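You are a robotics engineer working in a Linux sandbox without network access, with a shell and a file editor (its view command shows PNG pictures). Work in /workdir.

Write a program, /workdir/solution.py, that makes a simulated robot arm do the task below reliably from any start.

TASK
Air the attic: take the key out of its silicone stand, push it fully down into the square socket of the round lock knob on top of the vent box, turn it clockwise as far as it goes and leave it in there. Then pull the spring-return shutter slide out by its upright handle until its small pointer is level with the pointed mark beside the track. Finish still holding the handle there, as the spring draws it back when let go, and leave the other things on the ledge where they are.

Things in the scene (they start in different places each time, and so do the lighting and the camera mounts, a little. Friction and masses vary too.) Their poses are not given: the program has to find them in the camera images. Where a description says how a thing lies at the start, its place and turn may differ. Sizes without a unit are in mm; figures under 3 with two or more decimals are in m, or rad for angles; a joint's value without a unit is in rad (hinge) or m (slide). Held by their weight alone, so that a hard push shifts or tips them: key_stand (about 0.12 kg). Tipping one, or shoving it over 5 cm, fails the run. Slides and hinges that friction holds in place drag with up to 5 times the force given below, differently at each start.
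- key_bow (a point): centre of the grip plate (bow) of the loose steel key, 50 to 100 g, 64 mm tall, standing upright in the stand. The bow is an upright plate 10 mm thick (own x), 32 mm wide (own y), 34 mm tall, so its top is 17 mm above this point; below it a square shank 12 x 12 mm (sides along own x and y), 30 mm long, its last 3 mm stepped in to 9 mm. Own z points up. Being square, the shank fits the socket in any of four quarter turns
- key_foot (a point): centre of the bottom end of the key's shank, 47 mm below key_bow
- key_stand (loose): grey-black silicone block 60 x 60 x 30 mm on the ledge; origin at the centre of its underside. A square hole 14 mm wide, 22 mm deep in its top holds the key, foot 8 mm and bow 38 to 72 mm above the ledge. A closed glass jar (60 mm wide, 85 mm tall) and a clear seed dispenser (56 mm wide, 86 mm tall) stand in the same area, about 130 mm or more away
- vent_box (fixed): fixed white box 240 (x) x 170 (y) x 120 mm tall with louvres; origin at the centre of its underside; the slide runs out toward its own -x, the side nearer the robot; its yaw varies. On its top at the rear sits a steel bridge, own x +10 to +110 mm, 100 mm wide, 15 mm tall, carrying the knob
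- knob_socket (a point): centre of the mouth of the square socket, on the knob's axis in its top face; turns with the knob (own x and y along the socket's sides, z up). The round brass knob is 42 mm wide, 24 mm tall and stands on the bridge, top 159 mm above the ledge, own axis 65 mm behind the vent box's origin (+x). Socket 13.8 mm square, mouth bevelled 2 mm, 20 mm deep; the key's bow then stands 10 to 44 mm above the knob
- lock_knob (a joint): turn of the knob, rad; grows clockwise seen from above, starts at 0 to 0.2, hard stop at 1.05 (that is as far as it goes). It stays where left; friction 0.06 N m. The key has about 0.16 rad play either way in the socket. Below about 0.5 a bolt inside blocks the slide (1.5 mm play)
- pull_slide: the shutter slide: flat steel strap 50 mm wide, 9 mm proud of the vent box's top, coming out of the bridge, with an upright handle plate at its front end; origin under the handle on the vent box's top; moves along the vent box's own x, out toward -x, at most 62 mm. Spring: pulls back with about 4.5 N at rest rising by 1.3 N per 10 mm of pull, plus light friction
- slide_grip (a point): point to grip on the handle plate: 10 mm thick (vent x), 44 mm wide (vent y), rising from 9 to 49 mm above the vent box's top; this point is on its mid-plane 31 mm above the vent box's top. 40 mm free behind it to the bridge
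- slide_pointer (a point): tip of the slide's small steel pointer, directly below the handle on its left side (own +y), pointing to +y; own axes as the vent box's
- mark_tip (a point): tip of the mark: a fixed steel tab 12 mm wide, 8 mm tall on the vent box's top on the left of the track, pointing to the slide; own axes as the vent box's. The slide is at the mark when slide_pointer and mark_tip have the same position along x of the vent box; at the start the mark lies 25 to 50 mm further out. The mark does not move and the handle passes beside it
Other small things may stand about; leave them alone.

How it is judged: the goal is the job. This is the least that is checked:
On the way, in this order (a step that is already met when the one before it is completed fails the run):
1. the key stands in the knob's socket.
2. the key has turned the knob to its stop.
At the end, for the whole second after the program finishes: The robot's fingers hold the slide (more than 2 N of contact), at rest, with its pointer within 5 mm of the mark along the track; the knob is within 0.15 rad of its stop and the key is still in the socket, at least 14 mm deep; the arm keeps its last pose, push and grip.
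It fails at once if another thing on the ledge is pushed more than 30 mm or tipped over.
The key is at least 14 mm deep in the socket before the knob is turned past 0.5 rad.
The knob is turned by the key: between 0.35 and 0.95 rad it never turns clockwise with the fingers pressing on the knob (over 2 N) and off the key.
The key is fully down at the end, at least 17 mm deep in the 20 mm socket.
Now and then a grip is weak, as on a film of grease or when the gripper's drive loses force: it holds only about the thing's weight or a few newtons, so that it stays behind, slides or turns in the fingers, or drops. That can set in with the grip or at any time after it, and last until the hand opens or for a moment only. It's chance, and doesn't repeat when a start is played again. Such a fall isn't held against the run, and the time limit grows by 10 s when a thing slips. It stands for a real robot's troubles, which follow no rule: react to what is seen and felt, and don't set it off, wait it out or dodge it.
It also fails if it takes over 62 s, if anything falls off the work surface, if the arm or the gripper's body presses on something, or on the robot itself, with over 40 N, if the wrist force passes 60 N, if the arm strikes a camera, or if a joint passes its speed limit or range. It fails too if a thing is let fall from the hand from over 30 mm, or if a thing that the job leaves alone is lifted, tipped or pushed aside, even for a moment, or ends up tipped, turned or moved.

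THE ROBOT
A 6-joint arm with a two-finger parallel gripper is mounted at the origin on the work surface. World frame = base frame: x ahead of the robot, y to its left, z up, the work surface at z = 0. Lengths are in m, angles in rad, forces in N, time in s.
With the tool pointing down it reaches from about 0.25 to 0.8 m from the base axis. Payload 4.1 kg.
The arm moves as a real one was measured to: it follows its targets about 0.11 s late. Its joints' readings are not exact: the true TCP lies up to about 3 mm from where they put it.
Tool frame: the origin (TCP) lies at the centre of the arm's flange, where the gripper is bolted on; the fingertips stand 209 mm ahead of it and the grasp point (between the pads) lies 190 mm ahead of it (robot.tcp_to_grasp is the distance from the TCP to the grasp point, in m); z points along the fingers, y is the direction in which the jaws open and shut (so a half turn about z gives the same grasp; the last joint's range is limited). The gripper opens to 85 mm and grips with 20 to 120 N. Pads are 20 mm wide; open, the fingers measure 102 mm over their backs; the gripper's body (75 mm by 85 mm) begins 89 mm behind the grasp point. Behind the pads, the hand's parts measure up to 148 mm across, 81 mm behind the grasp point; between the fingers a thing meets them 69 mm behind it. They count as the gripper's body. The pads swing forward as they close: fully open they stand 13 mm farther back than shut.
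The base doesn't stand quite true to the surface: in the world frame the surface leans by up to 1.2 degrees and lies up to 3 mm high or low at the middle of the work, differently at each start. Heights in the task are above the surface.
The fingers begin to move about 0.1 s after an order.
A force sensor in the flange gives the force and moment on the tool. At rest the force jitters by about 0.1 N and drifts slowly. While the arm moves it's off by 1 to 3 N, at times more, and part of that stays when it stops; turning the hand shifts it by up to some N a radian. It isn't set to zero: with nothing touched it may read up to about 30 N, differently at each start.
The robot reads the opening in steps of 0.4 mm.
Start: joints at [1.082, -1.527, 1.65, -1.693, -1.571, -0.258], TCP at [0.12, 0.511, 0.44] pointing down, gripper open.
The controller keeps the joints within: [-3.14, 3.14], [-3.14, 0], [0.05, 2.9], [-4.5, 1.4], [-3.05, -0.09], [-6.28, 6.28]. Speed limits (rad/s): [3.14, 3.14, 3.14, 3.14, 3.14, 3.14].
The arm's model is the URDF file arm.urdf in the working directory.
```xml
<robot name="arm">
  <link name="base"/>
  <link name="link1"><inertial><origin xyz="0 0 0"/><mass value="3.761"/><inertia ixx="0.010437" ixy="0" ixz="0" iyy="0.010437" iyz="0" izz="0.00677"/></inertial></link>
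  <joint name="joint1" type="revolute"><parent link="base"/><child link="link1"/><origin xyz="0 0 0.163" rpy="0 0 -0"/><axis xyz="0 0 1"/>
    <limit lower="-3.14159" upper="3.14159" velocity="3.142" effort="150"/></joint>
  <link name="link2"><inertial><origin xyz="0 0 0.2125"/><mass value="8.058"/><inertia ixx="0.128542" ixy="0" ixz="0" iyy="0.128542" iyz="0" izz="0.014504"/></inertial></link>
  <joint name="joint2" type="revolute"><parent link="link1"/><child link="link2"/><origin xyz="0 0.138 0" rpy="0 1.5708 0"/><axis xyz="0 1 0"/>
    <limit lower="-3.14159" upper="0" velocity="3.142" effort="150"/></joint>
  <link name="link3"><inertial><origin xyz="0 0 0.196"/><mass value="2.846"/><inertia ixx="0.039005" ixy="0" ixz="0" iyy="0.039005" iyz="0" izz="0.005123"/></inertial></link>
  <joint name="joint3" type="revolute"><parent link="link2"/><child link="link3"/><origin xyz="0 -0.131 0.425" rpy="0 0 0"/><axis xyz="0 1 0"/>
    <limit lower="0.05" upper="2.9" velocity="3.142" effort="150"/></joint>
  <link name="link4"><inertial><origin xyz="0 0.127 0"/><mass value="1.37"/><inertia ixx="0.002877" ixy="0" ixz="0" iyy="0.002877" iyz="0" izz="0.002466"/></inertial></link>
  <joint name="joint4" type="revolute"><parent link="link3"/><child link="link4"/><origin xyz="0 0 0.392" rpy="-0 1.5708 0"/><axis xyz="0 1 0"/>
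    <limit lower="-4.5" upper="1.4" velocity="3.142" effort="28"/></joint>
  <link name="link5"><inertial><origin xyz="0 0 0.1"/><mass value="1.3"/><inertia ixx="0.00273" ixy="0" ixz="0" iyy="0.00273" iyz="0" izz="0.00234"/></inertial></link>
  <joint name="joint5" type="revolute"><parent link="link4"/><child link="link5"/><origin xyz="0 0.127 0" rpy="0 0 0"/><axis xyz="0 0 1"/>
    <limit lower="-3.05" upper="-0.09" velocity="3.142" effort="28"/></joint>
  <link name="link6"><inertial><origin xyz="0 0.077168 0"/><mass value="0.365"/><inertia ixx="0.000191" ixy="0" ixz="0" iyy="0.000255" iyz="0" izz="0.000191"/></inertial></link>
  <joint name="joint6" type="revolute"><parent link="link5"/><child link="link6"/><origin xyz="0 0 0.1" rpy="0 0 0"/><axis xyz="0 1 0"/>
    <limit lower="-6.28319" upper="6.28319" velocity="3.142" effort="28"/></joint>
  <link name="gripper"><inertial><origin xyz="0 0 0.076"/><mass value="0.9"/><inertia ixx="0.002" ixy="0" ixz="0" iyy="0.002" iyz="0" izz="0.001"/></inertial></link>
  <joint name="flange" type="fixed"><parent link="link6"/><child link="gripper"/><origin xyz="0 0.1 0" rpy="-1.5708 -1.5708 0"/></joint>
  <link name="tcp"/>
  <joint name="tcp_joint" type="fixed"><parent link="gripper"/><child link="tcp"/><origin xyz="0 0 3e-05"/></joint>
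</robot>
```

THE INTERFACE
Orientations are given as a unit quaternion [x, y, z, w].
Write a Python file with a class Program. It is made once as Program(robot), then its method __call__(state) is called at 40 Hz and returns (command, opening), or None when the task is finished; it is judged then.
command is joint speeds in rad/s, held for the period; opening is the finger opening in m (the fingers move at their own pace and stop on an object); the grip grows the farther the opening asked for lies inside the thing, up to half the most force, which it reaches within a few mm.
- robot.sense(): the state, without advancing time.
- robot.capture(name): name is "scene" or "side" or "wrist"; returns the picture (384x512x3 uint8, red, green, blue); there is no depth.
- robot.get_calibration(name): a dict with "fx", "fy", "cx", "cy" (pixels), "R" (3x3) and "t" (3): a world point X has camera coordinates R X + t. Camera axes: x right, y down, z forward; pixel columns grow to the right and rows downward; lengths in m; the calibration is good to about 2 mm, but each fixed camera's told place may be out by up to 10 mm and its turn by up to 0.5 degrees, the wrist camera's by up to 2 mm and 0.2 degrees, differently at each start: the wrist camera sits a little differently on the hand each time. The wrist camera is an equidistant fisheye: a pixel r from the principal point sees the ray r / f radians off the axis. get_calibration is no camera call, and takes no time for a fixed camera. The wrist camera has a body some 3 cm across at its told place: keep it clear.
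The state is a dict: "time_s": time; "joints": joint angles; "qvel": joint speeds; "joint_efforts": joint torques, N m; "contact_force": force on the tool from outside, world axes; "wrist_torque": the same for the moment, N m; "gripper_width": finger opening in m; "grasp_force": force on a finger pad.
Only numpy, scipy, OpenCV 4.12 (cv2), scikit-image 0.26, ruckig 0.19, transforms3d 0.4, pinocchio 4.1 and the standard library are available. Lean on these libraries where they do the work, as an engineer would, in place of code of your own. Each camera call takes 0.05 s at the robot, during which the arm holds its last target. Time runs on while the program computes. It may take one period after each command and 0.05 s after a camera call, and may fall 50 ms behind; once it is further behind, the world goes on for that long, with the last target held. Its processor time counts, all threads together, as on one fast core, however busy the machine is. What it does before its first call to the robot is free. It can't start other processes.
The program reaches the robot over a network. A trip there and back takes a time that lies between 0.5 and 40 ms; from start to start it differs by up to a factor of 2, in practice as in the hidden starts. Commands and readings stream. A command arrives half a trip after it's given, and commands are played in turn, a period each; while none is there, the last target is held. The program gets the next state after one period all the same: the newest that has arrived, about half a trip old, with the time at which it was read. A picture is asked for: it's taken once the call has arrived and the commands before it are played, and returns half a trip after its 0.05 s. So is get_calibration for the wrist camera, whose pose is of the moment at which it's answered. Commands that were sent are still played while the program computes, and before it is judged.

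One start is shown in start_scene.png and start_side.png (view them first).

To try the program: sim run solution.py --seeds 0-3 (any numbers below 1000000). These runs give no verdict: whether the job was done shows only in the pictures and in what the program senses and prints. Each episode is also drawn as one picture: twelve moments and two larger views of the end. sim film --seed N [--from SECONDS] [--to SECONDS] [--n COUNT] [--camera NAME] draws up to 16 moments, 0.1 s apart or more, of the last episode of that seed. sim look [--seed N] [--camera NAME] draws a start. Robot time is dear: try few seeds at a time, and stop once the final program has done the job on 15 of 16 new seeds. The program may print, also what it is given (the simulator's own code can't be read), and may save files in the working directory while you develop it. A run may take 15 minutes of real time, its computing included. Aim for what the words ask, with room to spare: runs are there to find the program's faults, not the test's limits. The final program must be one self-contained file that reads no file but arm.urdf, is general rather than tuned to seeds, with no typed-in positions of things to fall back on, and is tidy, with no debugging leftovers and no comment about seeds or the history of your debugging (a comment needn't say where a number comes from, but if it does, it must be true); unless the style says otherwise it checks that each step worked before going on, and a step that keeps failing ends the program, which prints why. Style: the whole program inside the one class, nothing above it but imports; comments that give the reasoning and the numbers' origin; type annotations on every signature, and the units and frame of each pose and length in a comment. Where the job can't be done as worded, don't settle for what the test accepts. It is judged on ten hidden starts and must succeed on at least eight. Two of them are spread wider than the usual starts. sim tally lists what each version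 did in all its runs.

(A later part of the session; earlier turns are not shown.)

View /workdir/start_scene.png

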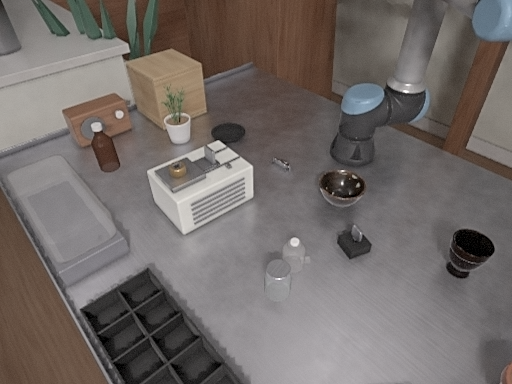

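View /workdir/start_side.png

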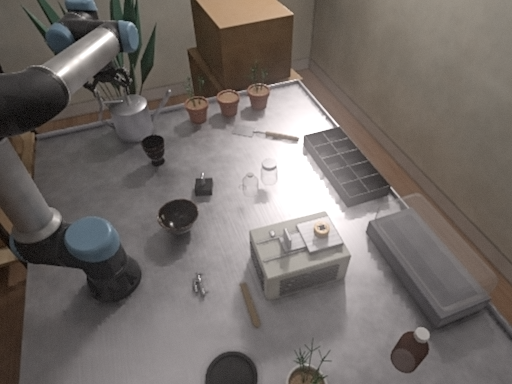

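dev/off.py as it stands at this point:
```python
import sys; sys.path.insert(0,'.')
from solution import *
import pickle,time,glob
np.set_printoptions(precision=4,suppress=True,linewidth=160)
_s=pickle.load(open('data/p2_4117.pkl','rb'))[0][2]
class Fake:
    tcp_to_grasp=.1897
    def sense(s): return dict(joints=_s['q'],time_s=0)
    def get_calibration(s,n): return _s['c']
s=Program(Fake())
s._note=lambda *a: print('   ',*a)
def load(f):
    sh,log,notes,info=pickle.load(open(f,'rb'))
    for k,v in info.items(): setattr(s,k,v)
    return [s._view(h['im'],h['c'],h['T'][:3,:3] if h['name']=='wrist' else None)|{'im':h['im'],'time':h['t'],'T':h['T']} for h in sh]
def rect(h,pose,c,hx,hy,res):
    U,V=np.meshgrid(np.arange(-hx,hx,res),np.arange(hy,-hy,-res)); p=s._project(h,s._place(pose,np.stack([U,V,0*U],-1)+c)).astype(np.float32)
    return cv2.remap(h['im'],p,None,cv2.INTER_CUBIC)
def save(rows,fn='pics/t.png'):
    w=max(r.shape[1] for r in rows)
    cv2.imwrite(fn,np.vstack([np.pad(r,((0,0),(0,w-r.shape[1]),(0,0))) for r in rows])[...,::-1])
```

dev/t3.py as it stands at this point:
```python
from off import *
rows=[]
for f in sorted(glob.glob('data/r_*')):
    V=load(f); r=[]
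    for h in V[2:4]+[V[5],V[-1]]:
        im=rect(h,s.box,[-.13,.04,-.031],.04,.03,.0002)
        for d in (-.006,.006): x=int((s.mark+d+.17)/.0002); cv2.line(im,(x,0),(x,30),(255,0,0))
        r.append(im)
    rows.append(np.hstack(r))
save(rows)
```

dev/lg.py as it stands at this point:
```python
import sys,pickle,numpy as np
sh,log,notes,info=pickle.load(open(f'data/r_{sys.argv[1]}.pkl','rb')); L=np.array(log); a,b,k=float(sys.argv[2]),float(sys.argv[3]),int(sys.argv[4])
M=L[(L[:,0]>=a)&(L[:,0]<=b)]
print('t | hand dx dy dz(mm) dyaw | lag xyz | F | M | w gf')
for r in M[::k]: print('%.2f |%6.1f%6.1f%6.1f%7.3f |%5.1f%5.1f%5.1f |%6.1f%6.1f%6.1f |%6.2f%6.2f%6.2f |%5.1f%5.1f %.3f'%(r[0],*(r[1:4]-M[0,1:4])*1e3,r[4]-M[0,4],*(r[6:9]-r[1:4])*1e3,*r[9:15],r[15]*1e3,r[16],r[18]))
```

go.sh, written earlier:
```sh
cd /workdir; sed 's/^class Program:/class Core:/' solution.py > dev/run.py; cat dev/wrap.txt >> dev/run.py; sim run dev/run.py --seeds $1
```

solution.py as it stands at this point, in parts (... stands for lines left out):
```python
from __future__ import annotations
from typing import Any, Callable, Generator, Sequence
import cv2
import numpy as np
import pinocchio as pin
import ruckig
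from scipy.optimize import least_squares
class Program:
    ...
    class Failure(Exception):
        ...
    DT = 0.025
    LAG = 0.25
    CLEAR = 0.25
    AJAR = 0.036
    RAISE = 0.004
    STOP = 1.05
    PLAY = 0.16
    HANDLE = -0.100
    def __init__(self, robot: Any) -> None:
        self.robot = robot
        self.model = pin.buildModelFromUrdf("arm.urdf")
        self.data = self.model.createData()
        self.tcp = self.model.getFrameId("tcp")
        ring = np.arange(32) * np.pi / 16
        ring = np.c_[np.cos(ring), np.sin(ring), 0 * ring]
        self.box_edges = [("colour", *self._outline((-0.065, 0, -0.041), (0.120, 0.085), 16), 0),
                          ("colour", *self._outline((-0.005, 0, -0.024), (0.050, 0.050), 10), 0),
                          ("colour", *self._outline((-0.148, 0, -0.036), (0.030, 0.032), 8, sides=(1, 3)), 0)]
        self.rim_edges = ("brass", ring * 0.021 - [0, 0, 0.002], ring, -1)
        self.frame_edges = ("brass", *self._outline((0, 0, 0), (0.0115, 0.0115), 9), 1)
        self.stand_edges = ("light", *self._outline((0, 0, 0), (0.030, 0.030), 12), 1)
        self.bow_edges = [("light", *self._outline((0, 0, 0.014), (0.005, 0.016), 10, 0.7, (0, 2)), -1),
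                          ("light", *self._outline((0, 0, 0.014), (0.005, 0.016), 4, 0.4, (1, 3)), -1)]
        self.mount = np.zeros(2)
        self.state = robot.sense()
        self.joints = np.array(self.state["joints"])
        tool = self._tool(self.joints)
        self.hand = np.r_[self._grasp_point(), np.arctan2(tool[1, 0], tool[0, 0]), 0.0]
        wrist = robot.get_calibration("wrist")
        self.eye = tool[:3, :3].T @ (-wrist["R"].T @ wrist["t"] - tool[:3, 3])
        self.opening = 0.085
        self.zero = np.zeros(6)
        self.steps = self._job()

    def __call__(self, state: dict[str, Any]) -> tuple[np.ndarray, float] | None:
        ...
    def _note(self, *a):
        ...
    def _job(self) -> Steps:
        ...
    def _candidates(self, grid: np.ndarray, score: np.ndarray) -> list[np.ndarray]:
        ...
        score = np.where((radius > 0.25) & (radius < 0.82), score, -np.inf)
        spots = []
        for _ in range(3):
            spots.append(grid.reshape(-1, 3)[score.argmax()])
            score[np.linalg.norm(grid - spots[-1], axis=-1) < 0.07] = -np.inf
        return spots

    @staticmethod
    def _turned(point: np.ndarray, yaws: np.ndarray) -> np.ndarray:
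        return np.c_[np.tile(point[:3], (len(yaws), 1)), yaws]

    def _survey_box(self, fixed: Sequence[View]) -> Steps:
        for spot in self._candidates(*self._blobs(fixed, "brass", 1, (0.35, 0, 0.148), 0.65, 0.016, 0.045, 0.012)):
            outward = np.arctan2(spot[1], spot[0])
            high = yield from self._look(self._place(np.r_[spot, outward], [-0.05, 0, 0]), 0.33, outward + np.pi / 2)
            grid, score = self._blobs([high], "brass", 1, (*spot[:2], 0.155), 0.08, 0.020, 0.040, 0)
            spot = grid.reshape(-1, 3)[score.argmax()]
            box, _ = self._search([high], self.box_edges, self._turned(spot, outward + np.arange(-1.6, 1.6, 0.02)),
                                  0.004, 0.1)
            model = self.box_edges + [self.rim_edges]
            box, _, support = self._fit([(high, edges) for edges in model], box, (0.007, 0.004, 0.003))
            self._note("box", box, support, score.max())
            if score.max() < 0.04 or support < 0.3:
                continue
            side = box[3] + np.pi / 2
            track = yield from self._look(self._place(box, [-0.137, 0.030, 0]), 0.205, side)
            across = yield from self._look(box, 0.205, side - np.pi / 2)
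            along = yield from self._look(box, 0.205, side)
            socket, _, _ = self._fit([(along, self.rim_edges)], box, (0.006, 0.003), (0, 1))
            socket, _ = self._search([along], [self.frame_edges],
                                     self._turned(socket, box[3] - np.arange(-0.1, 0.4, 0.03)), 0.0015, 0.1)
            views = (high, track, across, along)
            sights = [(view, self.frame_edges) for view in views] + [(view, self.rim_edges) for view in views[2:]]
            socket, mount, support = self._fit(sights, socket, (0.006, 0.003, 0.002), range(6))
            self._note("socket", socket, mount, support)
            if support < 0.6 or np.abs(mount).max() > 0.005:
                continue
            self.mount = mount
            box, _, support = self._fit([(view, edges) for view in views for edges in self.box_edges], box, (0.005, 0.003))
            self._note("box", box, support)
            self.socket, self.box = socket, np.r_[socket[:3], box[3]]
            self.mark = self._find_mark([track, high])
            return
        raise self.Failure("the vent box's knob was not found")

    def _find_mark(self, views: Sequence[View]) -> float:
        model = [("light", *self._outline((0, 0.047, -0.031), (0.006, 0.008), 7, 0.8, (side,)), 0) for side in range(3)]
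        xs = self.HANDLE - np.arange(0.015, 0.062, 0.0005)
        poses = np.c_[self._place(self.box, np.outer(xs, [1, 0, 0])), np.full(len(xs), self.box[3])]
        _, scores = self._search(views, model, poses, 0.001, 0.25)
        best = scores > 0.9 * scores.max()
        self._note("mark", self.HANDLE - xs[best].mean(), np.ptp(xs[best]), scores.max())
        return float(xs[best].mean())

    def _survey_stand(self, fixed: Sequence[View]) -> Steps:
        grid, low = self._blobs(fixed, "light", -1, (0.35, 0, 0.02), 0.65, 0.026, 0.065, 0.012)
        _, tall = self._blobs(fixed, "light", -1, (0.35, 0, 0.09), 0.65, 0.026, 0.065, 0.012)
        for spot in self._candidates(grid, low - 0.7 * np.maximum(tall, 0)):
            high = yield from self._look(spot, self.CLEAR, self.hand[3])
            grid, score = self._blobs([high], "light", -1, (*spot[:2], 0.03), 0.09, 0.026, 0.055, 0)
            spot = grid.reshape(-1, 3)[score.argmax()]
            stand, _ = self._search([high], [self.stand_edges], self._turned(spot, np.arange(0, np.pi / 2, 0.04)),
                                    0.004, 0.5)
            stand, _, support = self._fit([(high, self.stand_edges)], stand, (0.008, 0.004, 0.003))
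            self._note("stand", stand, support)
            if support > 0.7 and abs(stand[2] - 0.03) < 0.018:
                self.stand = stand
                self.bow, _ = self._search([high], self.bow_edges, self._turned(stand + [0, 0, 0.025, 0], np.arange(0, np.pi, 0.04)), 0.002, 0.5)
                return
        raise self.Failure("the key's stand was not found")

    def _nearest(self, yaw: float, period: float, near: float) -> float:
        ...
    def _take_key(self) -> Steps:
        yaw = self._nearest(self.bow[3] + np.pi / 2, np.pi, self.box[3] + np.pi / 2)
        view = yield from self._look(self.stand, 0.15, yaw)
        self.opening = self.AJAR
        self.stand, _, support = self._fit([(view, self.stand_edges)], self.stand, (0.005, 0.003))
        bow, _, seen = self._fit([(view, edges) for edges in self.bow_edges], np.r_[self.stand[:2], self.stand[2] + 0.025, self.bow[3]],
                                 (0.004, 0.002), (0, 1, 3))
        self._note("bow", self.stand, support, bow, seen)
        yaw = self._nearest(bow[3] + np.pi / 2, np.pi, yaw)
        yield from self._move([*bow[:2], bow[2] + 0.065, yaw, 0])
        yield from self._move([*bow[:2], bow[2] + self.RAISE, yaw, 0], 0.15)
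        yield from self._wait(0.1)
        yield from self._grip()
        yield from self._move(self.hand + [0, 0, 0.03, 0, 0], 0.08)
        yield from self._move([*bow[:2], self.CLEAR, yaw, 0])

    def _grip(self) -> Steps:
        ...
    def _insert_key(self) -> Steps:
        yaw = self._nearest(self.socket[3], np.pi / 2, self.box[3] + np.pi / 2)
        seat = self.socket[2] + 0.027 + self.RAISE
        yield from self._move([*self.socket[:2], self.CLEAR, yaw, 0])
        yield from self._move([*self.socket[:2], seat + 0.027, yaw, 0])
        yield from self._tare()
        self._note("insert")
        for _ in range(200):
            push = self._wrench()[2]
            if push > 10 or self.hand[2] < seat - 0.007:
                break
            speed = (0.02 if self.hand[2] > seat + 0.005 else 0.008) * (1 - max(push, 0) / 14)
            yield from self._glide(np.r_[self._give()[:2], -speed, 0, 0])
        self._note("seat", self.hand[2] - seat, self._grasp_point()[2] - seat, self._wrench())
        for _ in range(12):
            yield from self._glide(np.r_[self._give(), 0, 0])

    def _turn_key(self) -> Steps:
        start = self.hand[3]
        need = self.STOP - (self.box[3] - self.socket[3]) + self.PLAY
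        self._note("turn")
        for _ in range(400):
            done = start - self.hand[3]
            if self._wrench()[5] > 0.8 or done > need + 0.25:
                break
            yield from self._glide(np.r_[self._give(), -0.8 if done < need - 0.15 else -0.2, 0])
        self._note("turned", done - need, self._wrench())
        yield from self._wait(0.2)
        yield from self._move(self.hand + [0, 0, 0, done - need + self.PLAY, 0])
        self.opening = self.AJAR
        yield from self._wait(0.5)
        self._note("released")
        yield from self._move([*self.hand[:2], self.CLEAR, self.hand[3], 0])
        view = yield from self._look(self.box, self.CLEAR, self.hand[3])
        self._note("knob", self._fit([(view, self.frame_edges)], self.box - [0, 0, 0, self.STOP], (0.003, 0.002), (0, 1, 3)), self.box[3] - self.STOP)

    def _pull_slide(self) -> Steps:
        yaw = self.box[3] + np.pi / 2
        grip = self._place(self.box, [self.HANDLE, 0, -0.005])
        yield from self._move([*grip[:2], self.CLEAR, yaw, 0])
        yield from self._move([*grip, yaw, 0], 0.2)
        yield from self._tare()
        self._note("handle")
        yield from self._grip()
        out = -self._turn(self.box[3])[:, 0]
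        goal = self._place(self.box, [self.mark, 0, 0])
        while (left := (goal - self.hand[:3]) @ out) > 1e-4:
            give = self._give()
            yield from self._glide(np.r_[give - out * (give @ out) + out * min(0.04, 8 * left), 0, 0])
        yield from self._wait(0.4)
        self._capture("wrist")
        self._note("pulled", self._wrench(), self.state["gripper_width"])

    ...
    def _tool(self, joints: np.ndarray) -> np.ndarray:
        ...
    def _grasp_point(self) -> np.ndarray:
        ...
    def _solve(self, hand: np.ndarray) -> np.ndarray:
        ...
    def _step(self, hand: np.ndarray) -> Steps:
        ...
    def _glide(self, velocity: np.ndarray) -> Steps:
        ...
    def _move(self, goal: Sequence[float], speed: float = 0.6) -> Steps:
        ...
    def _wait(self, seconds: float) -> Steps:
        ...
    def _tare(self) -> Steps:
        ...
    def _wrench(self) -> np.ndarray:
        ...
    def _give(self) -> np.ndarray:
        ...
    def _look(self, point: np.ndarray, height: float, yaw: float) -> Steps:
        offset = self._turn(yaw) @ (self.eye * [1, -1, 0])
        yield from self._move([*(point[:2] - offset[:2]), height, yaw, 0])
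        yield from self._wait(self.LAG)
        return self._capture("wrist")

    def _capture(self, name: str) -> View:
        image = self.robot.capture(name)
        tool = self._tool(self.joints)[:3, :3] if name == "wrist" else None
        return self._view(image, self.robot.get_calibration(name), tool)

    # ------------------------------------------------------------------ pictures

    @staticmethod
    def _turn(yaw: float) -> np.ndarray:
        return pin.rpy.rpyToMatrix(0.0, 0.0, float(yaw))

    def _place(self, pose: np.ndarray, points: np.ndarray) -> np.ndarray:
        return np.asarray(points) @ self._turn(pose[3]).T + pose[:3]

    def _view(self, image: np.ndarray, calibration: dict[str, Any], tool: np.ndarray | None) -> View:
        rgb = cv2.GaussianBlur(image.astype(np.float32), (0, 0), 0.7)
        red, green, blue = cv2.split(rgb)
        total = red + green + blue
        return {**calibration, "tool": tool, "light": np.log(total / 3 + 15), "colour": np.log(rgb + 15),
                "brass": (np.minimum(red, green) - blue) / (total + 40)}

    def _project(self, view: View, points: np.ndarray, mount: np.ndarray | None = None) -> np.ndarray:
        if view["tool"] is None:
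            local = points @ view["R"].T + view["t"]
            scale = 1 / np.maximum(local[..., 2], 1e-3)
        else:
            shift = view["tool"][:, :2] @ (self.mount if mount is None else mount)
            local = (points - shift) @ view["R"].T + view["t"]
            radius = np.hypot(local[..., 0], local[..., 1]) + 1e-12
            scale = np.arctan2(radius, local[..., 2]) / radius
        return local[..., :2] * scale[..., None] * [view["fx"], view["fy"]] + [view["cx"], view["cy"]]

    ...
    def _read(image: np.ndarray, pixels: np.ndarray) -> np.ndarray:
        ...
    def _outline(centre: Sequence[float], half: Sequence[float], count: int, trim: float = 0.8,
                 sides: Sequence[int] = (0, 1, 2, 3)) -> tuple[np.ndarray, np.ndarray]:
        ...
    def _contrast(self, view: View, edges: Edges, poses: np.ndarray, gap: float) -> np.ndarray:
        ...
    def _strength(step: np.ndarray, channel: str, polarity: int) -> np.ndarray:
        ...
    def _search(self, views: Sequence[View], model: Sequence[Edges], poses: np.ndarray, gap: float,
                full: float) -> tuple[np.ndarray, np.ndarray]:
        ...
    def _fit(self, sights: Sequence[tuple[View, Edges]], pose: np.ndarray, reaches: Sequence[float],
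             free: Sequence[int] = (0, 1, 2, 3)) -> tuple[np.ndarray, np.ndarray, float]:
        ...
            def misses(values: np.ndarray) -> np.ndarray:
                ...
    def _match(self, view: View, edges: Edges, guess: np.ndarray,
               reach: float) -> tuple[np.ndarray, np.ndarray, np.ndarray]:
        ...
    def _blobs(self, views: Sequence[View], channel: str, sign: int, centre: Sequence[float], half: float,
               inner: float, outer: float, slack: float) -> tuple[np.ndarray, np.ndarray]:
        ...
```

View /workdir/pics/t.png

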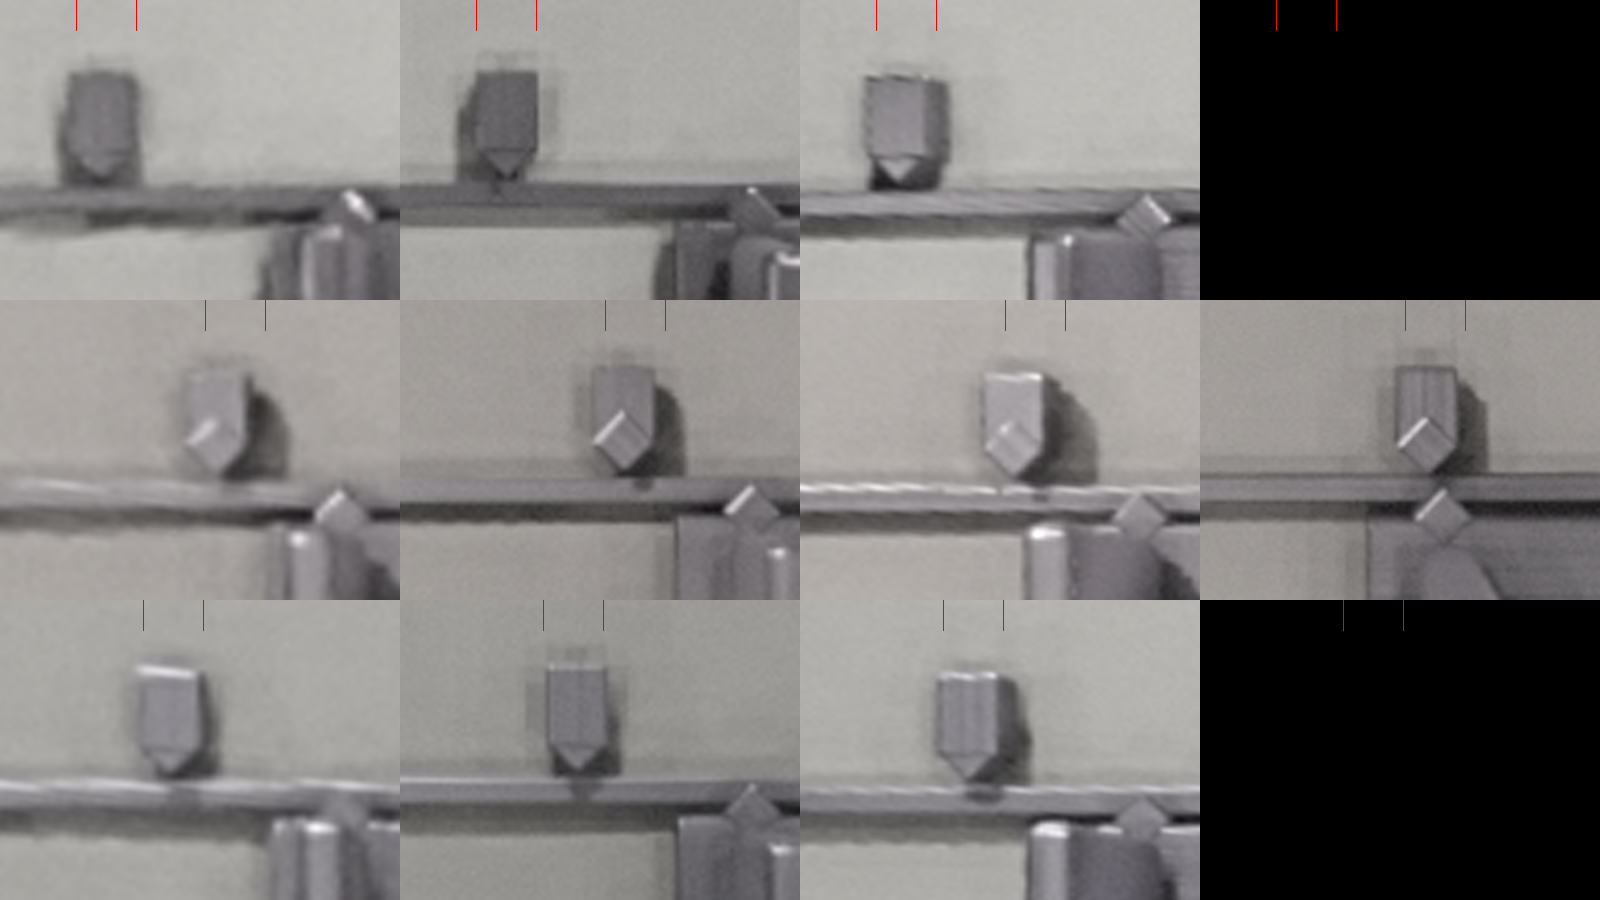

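```bash
cd /workdir; python3 - <<'E'
s=open('solution.py').read()
a=s.index("    def _find_mark("); b=s.index("    def _survey_stand(")
s=s[:a]+'''    @staticmethod
    def _path(corners: Sequence[Sequence[float]], height: float) -> Edges:
        corners = np.c_[np.array(corners) / 1000, np.full(len(corners), height)]
        sides = np.diff(corners, axis=0)
        points = corners[:-1, None] + sides[:, None] * np.linspace(0.1, 0.9, 8)[:, None]
        normals = np.cross(sides, [0, 0, 1]) / np.linalg.norm(sides, axis=1, keepdims=True)
        return "colour", points.reshape(-1, 3), np.repeat(normals, 8, 0), 0

    def _along_track(self, views: Sequence[View], edges: Edges, xs: np.ndarray) -> tuple[float, float]:
        poses = np.c_[self._place(self.box, np.outer(xs, [1, 0, 0])), np.full(len(xs), self.box[3])]
        scores = 0.0
        for view in views:
            steps = [self._contrast(view, (*edges[:1], edges[1] + [0, shift, 0], *edges[2:]), poses, 0.0007)
                     for shift in (-0.001, 0, 0.001)]
            sides = np.tanh(np.array(steps) / 0.15).reshape(3, len(xs), -1, 8).mean(-1)
            scores += np.exp(np.log(sides + 0.05).mean(-1)).max(0) / len(views)
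        self.scores = scores
        return float(xs[scores.argmax()]), float(scores.max() / np.median(scores))

'''+s[b:]
s=s.replace("            self.mark = self._find_mark([track, high])\n","""            self.mark_views = [high, track, along]
            self.mark, clarity = self._along_track(self.mark_views, self.mark_edges, self.HANDLE - np.arange(0.015, 0.062, 0.0003))
            self._note("mark", self.HANDLE - self.mark, clarity)
""")
s=s.replace("        self.mount = np.zeros(2)\n","""        self.mark_edges = self._path([(0, 35), (6, 41), (6, 56), (-6, 56), (-6, 41), (0, 35)], -0.031)
        self.pointer_edges = self._path([(0, 22), (5.5, 27.5), (0, 33), (-5.5, 27.5), (0, 22)], -0.029)
        self.mount = np.zeros(2)
""")
s=s.replace("""self._turned(spot, np.arange(0, np.pi / 2, 0.04)),
                                    0.004, 0.5)""","""self._turned(spot, np.arange(0, np.pi / 2, 0.08), 0.018),
                                    0.003, 0.5)""")
s=s.replace('''yaws: np.ndarray) -> np.ndarray:
        return np.c_[np.tile(point[:3], (len(yaws), 1)), yaws]''','''yaws: np.ndarray, spread: float = 0.0) -> np.ndarray:
        shifts = np.arange(-spread, spread + 1e-6, 0.003)
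        return np.stack(np.meshgrid(point[0] + shifts, point[1] + shifts, point[2], yaws), -1).reshape(-1, 4)''')
a=s.index("        start = self.hand[3]\n"); b=s.index("        self.opening = self.AJAR\n        yield from self._wait(0.5)")
s=s[:a]+'''        start = self.hand[3]
        need = self.STOP - (self.box[3] - self.socket[3]) + self.PLAY
        self._note("turn")
        while start - self.hand[3] < need:
            yield from self._glide(np.r_[self._give(), -0.8, 0])
        slack = self._wrench()[5]
        while self._wrench()[5] - slack < 0.45 and start - self.hand[3] < need + 0.35:
            yield from self._glide(np.r_[self._give(), -0.3, 0])
        self._note("turned", start - self.hand[3] - need, self._wrench()[5] - slack, self._wrench())
        yield from self._wait(0.15)
        yield from self._move(self.hand + [0, 0, 0, 0.22, 0])
'''+s[b:]
s=s.replace('''        self._capture("wrist")
        self._note("pulled",''','''        view = self._capture("wrist")
        self._note("end", self._along_track([view], self.mark_edges, self.mark + np.arange(-.008,.008,.0003)), self._along_track([view], self.pointer_edges, self.mark + np.arange(-.008,.008,.0003)), self.mark)
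        self._note("pulled",''')
s=s.replace("""        yield from self._move([*bow[:2], self.CLEAR, yaw, 0])
""","""        yield from self._move([*bow[:2], self.CLEAR, yaw, 0])
        self._note("lifted", self.state["gripper_width"], self.state["grasp_force"])
""")
s=s.replace("""        self._note("insert")
""","""        self._note("insert", self.state["gripper_width"], self.state["grasp_force"])
        self._capture("wrist")
        if self.state["gripper_width"] < 0.004:
            self._capture("scene"); self._capture("side")
            raise self.Failure("lost")
""")
open('solution.py','w').write(s)
E
cat > dev/t3.py <<'E'
from off import *
rows=[]
for f in sorted(glob.glob('data/r_*')):
    V=load(f); xs=s.HANDLE - np.arange(0.015, 0.062, 0.0003)
    print(f,s.mark,[np.round(s._along_track(v,s.mark_edges,xs),4) for v in ([V[2]],[V[3]],[V[5]],[V[2],V[3],V[5]])],[np.round(s._along_track([V[i]],s.pointer_edges,-.1+np.arange(-.008,.008,.0003)),4) for i in (2,3,5)])
E
python3 dev/t3.py
```

```text
data/r_4117.pkl -0.14875000000000002 [array([-0.1498,  2.8115]), array([-0.1486,  3.5798]), array([-0.1513,  3.6426]), array([-0.1492,  2.8412])] [array([-0.0951,  1.1359]), array([-0.108 ,  1.1794]), array([-0.0921,  1.2535])]
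data/r_6349.pkl -0.12283333333333335 [array([-0.1255,  3.3187]), array([-0.1246,  3.6859]), array([-0.1267,  4.4307]), array([-0.1258,  3.3866])] [array([-0.0921,  1.1654]), array([-0.1008,  1.1705]), array([-0.0933,  1.1799])]
data/r_9208.pkl -0.13525 [array([-0.1372,  3.074 ]), array([-0.1351,  3.2864]), array([-0.1372,  2.8326]), array([-0.1366,  2.8042])] [array([-0.0921,  1.1202]), array([-0.0921,  1.1311]), array([-0.0924,  1.1975])]
```

```bash
cd /workdir; python3 - <<'E'
s=open('solution.py').read()
s=s.replace("""            self._note("mark",""","""            self.mark, _ = self._along_track([track], self.mark_edges, self.mark + np.arange(-0.003, 0.003, 0.0003))
            self._note("mark",""")
s=s.replace(", self._along_track([view], self.pointer_edges, self.mark + np.arange(-.008,.008,.0003))","")
open('solution.py','w').write(s)
E
bash dev/go.sh 7-14 | grep -v drawn
```

```text
seed 7: stopped at 22.89 s: the force at the wrist passed 60 N (22.89 s, 0.1 s of it while the program computed)
  peaks (forces smoothed over 0.04 s; joint_speed as a share of its limit): {'wrist_N': 63.07, 'joint_speed': 0.66}
  printed:
    1.92 box [ 0.6177 -0.0618  0.1516 -0.1402] 0.6974 0.0523
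    5.89 socket [ 0.6181 -0.0635  0.1577 -0.2659] [0.0004 0.0008] 0.8365
    5.89 box [ 0.6186 -0.0615  0.1515 -0.144 ] 0.6
    5.89 mark 0.0489 3.2977
    7.38 stand [0.3716 0.3104 0.0254 0.0963] 0.9792
    8.33 bow [0.3721 0.3107 0.0283 0.0954] 1.0 [0.3718 0.3099 0.0533 0.091 ] 0.9643
    10.38 grip 0.0069 61.4555
    11.65 lifted 0.0069 61.0397
    13.53 insert 0.0069 61.0331
    14.43 seat 0.0111 0.0133 [-2.5448  0.5854 12.3957  0.2584  0.8015  0.0188]
    14.72 turn
    17.25 turned 0.3569 0.0385 [-1.6322 -2.8773  0.1769  0.1237  0.4135 -0.2311]
    18.40 released
    19.68 knob (array([ 0.6196, -0.0635,  0.1577, -1.2495]), array([0.0004, 0.0008]), 0.16666666666666666) -1.194
    21.89 handle
    22.59 grip 0.0073 62.4322
seed 8: ran (27.06 s, 0.18 s of it while the program computed)
  peaks (forces smoothed over 0.04 s; joint_speed as a share of its limit): {'wrist_N': 11.73, 'joint_speed': 0.76}
  printed:
    1.99 box [ 0.5989 -0.0817  0.1549  0.2508] 0.8158 0.0516
    5.97 socket [ 0.5998 -0.0819  0.1566  0.0311] [0.0007 0.0007] 0.9327
    5.97 box [ 0.5996 -0.0814  0.1545  0.2514] 0.5938
    5.97 mark 0.0435 2.7512
    7.38 stand [0.5167 0.2427 0.0209 0.7828] 1.0
    8.62 bow [0.5168 0.2422 0.0227 0.7855] 1.0 [0.5175 0.2424 0.0477 2.3529] 0.8929
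    10.66 grip 0.0069 61.4843
    11.93 lifted 0.0069 61.0573
    13.73 insert 0.0069 61.047
    16.30 seat -0.006 -0.0048 [-2.452   0.0566 10.1533  0.2439  0.6418  0.0128]
    16.60 turn
    18.55 turned 0.2204 0.4917 [-2.1056  3.0978  2.5441 -0.3873 -0.3904  0.5796]
    19.70 released
    21.02 knob (array([ 0.5999, -0.0815,  0.1566, -0.8228]), array([0.0007, 0.0007]), 0.6666666666666666) -0.7986
    23.17 handle
    23.87 grip 0.0073 62.6875
    25.69 end (-0.14340000000000003, 2.1637792587280273) -0.1435
    25.69 pulled [10.2739  5.4832  2.4314  1.5803 -2.3821 -0.0899] 0.0073
    data/r_1223.pkl
seed 9: ran (26.17 s, 0.17 s of it while the program computed)
  peaks (forces smoothed over 0.04 s; joint_speed as a share of its limit): {'wrist_N': 10.4, 'joint_speed': 0.75}
  printed:
    1.94 box [ 0.591  -0.0882  0.1512  0.1716] 0.7303 0.0403
    5.92 socket [ 0.5899 -0.0895  0.1564 -0.0303] [-0.0001 -0.0007] 0.8125
    5.92 box [ 0.59   -0.089   0.1518  0.1688] 0.6438
    5.92 mark 0.0324 2.5591
    7.28 stand [0.6004 0.1988 0.028  0.8021] 0.9167
    8.50 bow [0.6011 0.1989 0.0237 0.7911] 1.0 [0.6013 0.1991 0.0487 2.3682] 1.0
    10.54 grip 0.0069 61.3951
    11.82 lifted 0.0069 60.9925
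    13.54 insert 0.0069 60.9751
    15.73 seat -0.0026 -0.0015 [-0.1372  1.042  10.0091  0.1883  0.4857  0.0264]
    16.03 turn
    17.98 turned 0.2116 0.4751 [ 0.4422 -2.5266  2.7691 -0.489  -0.6464  0.843 ]
    19.13 released
    20.43 knob (array([ 0.5905, -0.0889,  0.1564, -0.8841]), array([-0.0001, -0.0007]), 0.4444444444444444) -0.8812
    22.57 handle
    23.27 grip 0.0073 62.706
    24.80 end (-0.1314, 1.862881064414978) -0.1324
    24.80 pulled [ 9.3845  3.2754  4.3767  0.9758 -1.7676  0.386 ] 0.0073
    data/r_1376.pkl
seed 10: ran (26.87 s, 0.19 s of it while the program computed)
  peaks (forces smoothed over 0.04 s; joint_speed as a share of its limit): {'wrist_N': 11.54, 'joint_speed': 0.66}
  printed:
    1.99 box [ 0.6037 -0.0933  0.1507 -0.1922] 0.7237 0.0514
    5.97 socket [ 0.607  -0.0939  0.1538 -0.3864] [0.0013 0.0017] 0.8558
    5.97 box [ 0.6062 -0.0925  0.149  -0.1972] 0.5896
    5.97 mark 0.0375 3.0662
    7.31 stand [0.6329 0.1587 0.0228 1.0632] 1.0
    8.25 bow [0.6332 0.1588 0.0233 1.0627] 1.0 [0.6339 0.1585 0.0483 2.6594] 0.8571
    10.32 grip 0.0069 61.4652
    11.59 lifted 0.0069 61.0605
    13.29 insert 0.0069 61.0539
    15.66 seat -0.0041 -0.0029 [-1.2716  0.0051 10.4223  0.2115  0.5969  0.0075]
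    15.96 turn
    18.38 turned 0.3566 0.2048 [ 1.2539 -2.0562  1.0605 -0.8771  1.2475 -0.2518]
    19.53 released
    20.88 knob (array([ 0.6067, -0.0932,  0.1538, -1.2487]), array([0.0013, 0.0017]), 0.6666666666666666) -1.2472
    23.13 handle
    23.83 grip 0.0073 63.3803
    25.51 end (-0.1368, 2.069998025894165) -0.1375
    25.51 pulled [10.7159 -1.6303  3.0336 -0.1295 -1.7895  0.0481] 0.0073
    data/r_0996.pkl
seed 11: ran (28.01 s, 0.08 s of it while the program computed)
  peaks (forces smoothed over 0.04 s; joint_speed as a share of its limit): {'wrist_N': 11.9, 'joint_speed': 0.66}
  printed:
    2.19 box [ 0.6556 -0.2479  0.1499 -0.2647] 0.7895 0.0463
    6.17 socket [ 0.6542 -0.2468  0.1571 -0.3192] [ 0.0018 -0.0006] 0.9231
    6.17 box [ 0.6559 -0.2463  0.154  -0.2644] 0.5479
    6.17 mark 0.0462 2.8716
    7.99 stand [0.5215 0.3509 0.0189 0.2098] 1.0
    8.93 bow [0.5222 0.3508 0.0202 0.2139] 1.0 [0.5221 0.3511 0.0452 0.1931] 1.0
    10.97 grip 0.0069 61.4027
    12.25 lifted 0.0069 61.1221
    14.47 insert 0.0069 61.0982
    16.87 seat -0.0043 -0.0029 [-2.097   0.7058 10.2812  0.3344  0.5844  0.0114]
    17.17 turn
    19.42 turned 0.2447 0.4532 [-0.2589  0.6478  2.4241 -0.5317 -0.3257  0.6238]
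    20.57 released
    21.89 knob (array([ 0.6542, -0.2463,  0.1571, -1.348 ]), array([ 0.0018, -0.0006]), 0.6388888888888888) -1.3144
    24.07 handle
    24.77 grip 0.0073 62.4325
    26.64 end (-0.1446, 1.8752342462539673) -0.1462
    26.64 pulled [ 9.9937 -2.7601 -3.588  -0.698  -3.0067 -0.1129] 0.0073
    data/r_9971.pkl
seed 12: ran (26.18 s, 0.2 s of it while the program computed)
  peaks (forces smoothed over 0.04 s; joint_speed as a share of its limit): {'wrist_N': 12.23, 'joint_speed': 0.66}
  printed:
    2.02 box [ 0.5994 -0.1379  0.1595  0.0788] 0.6974 0.0478
    6.00 socket [ 0.5988 -0.1395  0.1629 -0.1225] [-0.0005  0.0003] 0.7885
    6.00 box [ 0.5997 -0.1388  0.1597  0.075 ] 0.6396
    6.00 mark 0.0318 3.0634
    7.42 stand [0.5049 0.1592 0.0225 0.52  ] 1.0
    8.44 bow [0.5056 0.1591 0.0258 0.5183] 1.0 [0.5056 0.1591 0.0508 0.5063] 0.8571
    10.46 grip 0.0069 61.3318
    11.73 lifted 0.0069 60.9899
    13.46 insert 0.0069 60.9857
    15.97 seat -0.0053 -0.004 [-2.7196  0.5875 10.3736  0.337   0.6812  0.0288]
    16.27 turn
    18.07 turned 0.165 0.4618 [ 1.4359  1.3532  2.6607 -0.2099 -0.315   0.9605]
    19.23 released
    20.50 knob (array([ 0.5987, -0.1391,  0.1629, -1.0045]), array([-0.0005,  0.0003]), 0.6111111111111112) -0.975
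    22.59 handle
    23.29 grip 0.0069 62.0773
    24.82 end (-0.1305, 1.7566083669662476) -0.1318
    24.82 pulled [ 9.4926  2.9509 -2.6365  0.9038 -2.5198 -0.0186] 0.0069
    data/r_7133.pkl
seed 13: ran (27.35 s, 0.23 s of it while the program computed)
  peaks (forces smoothed over 0.04 s; joint_speed as a share of its limit): {'wrist_N': 11.61, 'joint_speed': 0.66}
  printed:
    2.12 box [ 0.6442 -0.1984  0.1506 -0.1334] 0.6053 0.047
    6.09 socket [ 0.6426 -0.1992  0.1545 -0.1643] [ 0.0001 -0.0009] 0.851
    6.09 box [ 0.643  -0.1986  0.1512 -0.1355] 0.5563
    6.09 mark 0.0477 2.7766
    7.69 stand [0.5503 0.183  0.0269 0.2801] 1.0
    8.68 bow [0.5506 0.1829 0.0268 0.2812] 1.0 [0.5512 0.1828 0.0518 0.2741] 1.0
    10.72 grip 0.0069 61.4089
    12.00 lifted 0.0069 61.1143
    13.90 insert 0.0069 61.0667
    16.12 seat -0.003 -0.0018 [-2.0164  0.3892 10.329   0.2994  0.5718 -0.0031]
    16.42 turn
    18.69 turned 0.2513 0.4509 [ 3.3495  0.1871  2.4986 -0.331   0.5377 -0.0014]
    19.84 released
    21.17 knob (array([ 0.6431, -0.1989,  0.1545, -1.1892]), array([ 0.0001, -0.0009]), 0.4166666666666667) -1.1855
    23.36 handle
    24.06 grip 0.0073 62.7926
    25.98 end (-0.14730000000000004, 2.2934930324554443) -0.1477
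    25.98 pulled [12.2579 -1.945   3.4644 -0.3904 -2.4666  0.2692] 0.0073
    data/r_1830.pkl
seed 14: ran (15.64 s, 0.07 s of it while the program computed)
  peaks (forces smoothed over 0.04 s; joint_speed as a share of its limit): {'wrist_N': 2.95, 'joint_speed': 0.67}
  printed:
    2.10 box [ 0.5433 -0.1938  0.1547  0.2253] 0.7303 0.0433
    6.08 socket [ 0.5427 -0.1938  0.1598  0.0669] [0.001 0.   ] 0.875
    6.08 box [ 0.5434 -0.1932  0.1558  0.2244] 0.6604
    6.08 mark 0.0336 2.9872
    7.72 stand [0.5499 0.281  0.0256 1.13  ] 0.9583
    8.78 bow [0.5504 0.2811 0.0248 1.1328] 1.0 [0.5502 0.2814 0.0498 2.6855] 1.0
    10.86 grip 0.0116 1.8524
    12.13 lifted 0.0 0.0
    14.16 insert 0.0 0.0
    Gave up at 14.2 s: lost
    data/r_9944.pkl
8 run
```

```bash
cd /workdir; ls -t data | head -12; cat > dev/which.py <<'E'
import glob,pickle
for f in sorted(glob.glob('data/r_*')):
    sh,log,notes,info=pickle.load(open(f,'rb')); print(f,info['socket'],log[-1][0])
E
python3 dev/which.py; python3 dev/lg.py 9944 10.1 12 3;  python3 dev/lg.py 0996 15.9 19.5 5; ls pics
```

```text
r_1830.pkl
r_9944.pkl
r_7133.pkl
r_9971.pkl
r_0996.pkl
r_1376.pkl
r_1223.pkl
r_1872.pkl
r_6349.pkl
r_9208.pkl
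r_4117.pkl
p2_9208.pkl
data/r_0996.pkl [ 0.60704121 -0.09387985  0.15378413 -0.38637652] 25.5083
data/r_1223.pkl [ 0.59977112 -0.08192787  0.15655057  0.0310673 ] 25.6917
data/r_1376.pkl [ 0.58994047 -0.08949582  0.15641925 -0.03029595] 24.8
data/r_1830.pkl [ 0.6426481  -0.19921725  0.15448995 -0.16428567] 25.9833
data/r_1872.pkl [ 0.6180998  -0.06350646  0.15774064 -0.26590354] 22.7417
data/r_4117.pkl [ 0.62723865  0.01679312  0.15372224 -0.13542517] 9.675
data/r_6349.pkl [ 0.57867698 -0.06998985  0.15816606 -0.14855001] 25.875
data/r_7133.pkl [ 0.59881949 -0.13950092  0.16290751 -0.12249148] 24.8167
data/r_9208.pkl [ 0.63081136 -0.17314327  0.15662371 -0.29286354] 11.95
data/r_9944.pkl [ 0.54269427 -0.19381986  0.15982425  0.06686849] 14.1583
data/r_9971.pkl [ 0.65423691 -0.24681722  0.15706457 -0.31915434] 26.6417
t | hand dx dy dz(mm) dyaw | lag xyz | F | M | w gf
10.11 |   0.0   0.0   0.0  0.000 | -0.2 -0.1  1.1 |   8.9   6.3  -3.4 | -0.06 -0.00 -0.17 | 35.9  0.0 -0.000
10.18 |   0.0   0.0   0.0  0.000 | -0.1 -0.0  0.1 |   8.0   6.1  -3.2 | -0.07  0.02 -0.15 | 35.9  0.0 -0.000
10.26 |   0.0   0.0   0.0  0.000 | -0.0 -0.0  0.0 |   8.4   5.9  -3.0 | -0.05  0.02 -0.14 | 35.9  0.0 -0.000
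10.33 |   0.0   0.0   0.0  0.000 | -0.0 -0.0 -0.0 |   8.3   5.9  -3.0 | -0.06  0.01 -0.14 | 27.4  0.0 -0.000
10.41 |   0.0   0.0   0.0  0.000 | -0.0 -0.0 -0.0 |   8.3   6.1  -3.2 | -0.06  0.01 -0.14 | 16.2  0.0 -0.000
10.48 |   0.0   0.0   0.0  0.000 |  0.2 -0.0  0.2 |   7.6   6.0   0.1 | -0.27  0.25 -0.16 |  6.9 61.2 -0.000
10.56 |   0.0   0.0   0.0  0.000 |  0.2 -0.0  0.2 |   7.8   5.6  -0.6 | -0.22  0.07 -0.16 |  6.9 61.3 -0.000
10.63 |   0.0   0.0   0.0  0.000 |  0.2 -0.0  0.2 |   8.1   6.9  -1.7 | -0.00  0.07 -0.13 |  6.9 61.3 -0.000
10.71 |   0.0   0.0   0.0  0.000 |  0.1 -0.0  0.2 |   8.5   6.2  -3.3 | -0.06 -0.01 -0.16 |  8.5 31.5 -0.000
10.78 |   0.0   0.0   0.0  0.000 |  0.0 -0.0  0.0 |   7.7   6.8  -3.4 | -0.06  0.02 -0.16 | 12.0  1.2 -0.000
10.86 |   0.0   0.0   0.0  0.000 | -0.0 -0.0  0.0 |   8.0   6.6  -3.4 | -0.05  0.00 -0.15 | 11.6  1.9 -0.000
10.93 |   0.0   0.0   1.1  0.000 |  0.0  0.0 -1.0 |   8.1   6.7  -3.2 | -0.06  0.01 -0.16 | 11.6  2.7 0.000
11.01 |   0.0   0.0   6.2  0.000 | -0.1 -0.0 -5.5 |   8.8   7.2  -4.3 | -0.05 -0.01 -0.16 | 11.2  2.6 -0.000
11.08 |   0.0   0.0  12.2  0.000 | -0.2 -0.1 -8.1 |   8.4   5.8  -3.9 | -0.08 -0.04 -0.14 | 10.0  2.7 -0.000
11.16 |   0.0   0.0  18.2  0.000 | -0.1 -0.0 -8.7 |   7.2   6.0  -3.7 | -0.04  0.04 -0.14 | 10.0  2.2 -0.000
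11.23 |   0.0   0.0  24.2  0.000 | -0.0  0.0 -8.8 |   8.1   7.3  -5.0 | -0.02  0.06 -0.16 | 10.0  1.9 -0.000
11.31 |   0.0   0.0  29.1  0.000 | -0.0  0.0 -7.8 |   8.5   6.0  -3.9 | -0.03  0.05 -0.16 |  9.7  2.7 -0.000
11.38 |   0.0   0.0  30.0  0.000 |  0.1  0.0 -3.4 |   7.6   7.0  -3.7 | -0.04  0.01 -0.18 |  9.7  2.6 -0.000
11.46 |   0.0   0.0  31.1  0.000 |  0.1  0.0 -1.8 |   8.2   6.5  -4.0 | -0.06  0.00 -0.16 |  9.7  2.6 -0.000
11.53 |   0.0   0.0  38.4  0.000 | -0.0 -0.0 -7.7 |   7.7   6.1  -4.5 | -0.05  0.01 -0.14 |  9.7  2.6 -0.000
11.61 |   0.0   0.0  55.6  0.000 | -0.3 -0.1-20.1 |   8.6   7.1  -5.8 | -0.13 -0.08 -0.16 |  9.3  0.5 -0.000
11.68 |   0.0   0.0  82.6  0.000 | -0.4 -0.1-34.2 |   8.6   6.5  -5.6 | -0.07  0.00 -0.17 |  0.0  0.0 -0.000
11.76 |   0.0   0.0 115.5  0.000 | -0.2 -0.1-44.7 |   8.3   6.1  -4.8 | -0.07  0.00 -0.16 |  0.0  0.0 0.000
11.83 |   0.0   0.0 147.9  0.000 |  0.3  0.1-47.3 |   9.2   6.2  -5.6 | -0.06 -0.03 -0.16 |  0.0  0.0 0.000
11.91 |   0.0   0.0 173.7  0.000 |  0.7  0.2-41.0 |   8.0   7.7  -3.9 | -0.08 -0.02 -0.14 |  0.0  0.0 -0.000
11.98 |   0.0   0.0 189.4  0.000 |  0.8  0.2-28.3 |   7.8   6.2  -1.4 | -0.07 -0.01 -0.17 |  0.0  0.0 -0.000
t | hand dx dy dz(mm) dyaw | lag xyz | F | M | w gf
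15.91 |   0.0   0.0   0.0  0.000 |  0.3 -0.1  0.7 |  -0.6  -0.6   8.2 |  0.15  0.35 -0.01 |  6.9 62.0 0.000
16.03 |   0.0   0.0   0.2 -0.060 |  0.3 -0.1  0.6 |   0.3  -0.5   6.2 |  0.05  0.10  0.01 |  6.9 61.8 -0.055
16.16 |   0.0   0.0   0.3 -0.160 |  0.2 -0.2  0.5 |   0.1  -2.0   5.2 | -0.44  0.27 -0.05 |  6.9 61.7 -0.084
16.28 |   0.0  -0.0   0.4 -0.260 |  0.1 -0.5  0.4 |   0.9  -3.2   4.5 | -1.01  0.28  0.02 |  6.9 61.5 -0.087
16.41 |   0.0  -0.0   0.4 -0.360 |  0.1 -0.5  0.4 |  -0.1  -2.6   3.5 | -1.05  0.30  0.10 |  6.9 61.5 -0.088
16.53 |   0.0  -0.0   0.4 -0.460 |  0.1 -0.5  0.4 |  -0.1  -3.0   4.6 | -1.10  0.37 -0.00 |  6.9 61.5 -0.088
16.66 |   0.0  -0.0   0.5 -0.560 |  0.1 -0.5  0.3 |   0.0  -3.1   3.3 | -1.08  0.42 -0.05 |  6.9 61.5 -0.088
16.78 |   0.0  -0.0   0.5 -0.660 |  0.1 -0.5  0.3 |   0.7  -2.2   3.6 | -1.11  0.49 -0.11 |  6.9 61.5 -0.088
16.91 |   0.0  -0.0   0.5 -0.760 |  0.1 -0.5  0.3 |   1.1  -2.8   3.7 | -1.13  0.59 -0.21 |  6.9 61.5 -0.088
17.03 |   0.0  -0.0   0.5 -0.860 |  0.0 -0.5  0.3 |   0.5  -1.2   2.4 | -1.09  0.65 -0.32 |  6.9 61.5 -0.088
17.16 |   0.0  -0.0   0.6 -0.960 |  0.0 -0.5  0.3 |  -0.1  -1.8   3.7 | -1.05  0.74 -0.38 |  6.9 61.5 -0.088
17.28 |   0.0  -0.0   0.6 -1.048 |  0.0 -0.5  0.3 |  -0.0  -2.2   3.5 | -1.00  0.81 -0.44 |  6.9 61.5 -0.076
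17.41 |   0.0  -0.0   0.6 -1.085 |  0.0 -0.5  0.2 |   1.7  -2.6   3.6 | -0.97  0.88 -0.52 |  6.9 61.5 -0.039
17.53 |   0.0  -0.0   0.6 -1.123 |  0.0 -0.5  0.2 |   0.9  -1.6   3.0 | -1.00  0.88 -0.58 |  6.9 61.4 -0.034
17.66 |   0.0  -0.0   0.6 -1.160 |  0.0 -0.5  0.2 |   0.7  -2.1   3.2 | -0.98  0.95 -0.48 |  6.9 61.6 -0.033
17.78 |   0.0  -0.0   0.6 -1.198 | -0.0 -0.5  0.2 |   1.2  -1.6   2.5 | -0.95  0.99 -0.37 |  6.9 62.0 -0.033
17.91 |   0.0  -0.0   0.6 -1.235 | -0.0 -0.5  0.2 |   1.6  -3.3   2.7 | -0.96  1.01 -0.32 |  6.9 62.4 -0.033
18.03 |   0.0  -0.0   0.6 -1.273 | -0.0 -0.4  0.2 |   1.3  -2.1   2.9 | -0.94  1.05 -0.26 |  6.9 63.1 -0.033
18.16 |   0.0  -0.0   0.6 -1.310 | -0.0 -0.4  0.2 |   1.5  -2.9   2.3 | -0.92  1.02 -0.25 |  6.9 63.4 -0.034
18.28 |   0.0  -0.0   0.6 -1.348 | -0.0 -0.4  0.2 |   1.2  -2.0   3.9 | -0.86  1.27 -0.21 |  6.9 64.2 -0.034
18.41 |   0.0  -0.0   0.6 -1.378 | -0.0 -0.4  0.2 |   1.3  -1.4   5.6 | -0.88  1.26 -0.26 |  6.9 64.2 -0.026
18.53 |   0.0  -0.0   0.6 -1.378 | -0.0 -0.4  0.3 |   1.3  -2.9   2.6 | -0.80  1.19 -0.29 |  6.9 63.5 -0.004
18.66 |   0.0  -0.0   0.6 -1.358 | -0.0 -0.4  0.2 |   0.9  -2.7   2.5 | -0.81  1.18 -0.33 |  6.9 63.4 0.017
18.78 |   0.0  -0.0   0.6 -1.263 | -0.0 -0.4  0.2 |   0.7  -2.3   2.5 | -0.85  1.16 -0.37 |  6.9 62.8 0.077
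18.91 |   0.0  -0.0   0.6 -1.173 | -0.0 -0.4  0.2 |   0.6  -2.0   2.3 | -0.87  0.99 -0.49 |  6.9 62.0 0.075
19.03 |   0.0  -0.0   0.6 -1.158 | -0.0 -0.4  0.3 |   0.8  -1.5   4.4 | -0.87  1.23 -0.53 |  6.9 61.8 0.019
19.16 |   0.0  -0.0   0.6 -1.158 | -0.0 -0.4  0.3 |   0.8  -0.6  -0.3 | -0.47  0.91 -0.64 |  8.5 33.0 0.002
19.28 |   0.0  -0.0   0.6 -1.158 | -0.0 -0.0  0.0 |   1.9   1.4   0.8 |  0.06  0.56 -0.89 | 26.6  0.0 0.000
19.41 |   0.0  -0.0   0.6 -1.158 |  0.0 -0.0  0.0 |   2.0   1.4   0.8 |  0.05  0.56 -0.89 | 35.9  0.0 0.000
film_11_4.png
film_11_5.png
film_11_6.png
film_19_10.png
film_19_11.png
film_19_12.png
film_19_13.png
film_19_14.png
film_19_7.png
film_19_8.png
film_19_9.png
film_5_0.png
film_5_1.png
film_5_2.png
film_5_3.png
film_8_4.png
film_8_5.png
film_8_6.png
look_1.png
look_2.png
look_3.png
t.png
t2.png
```

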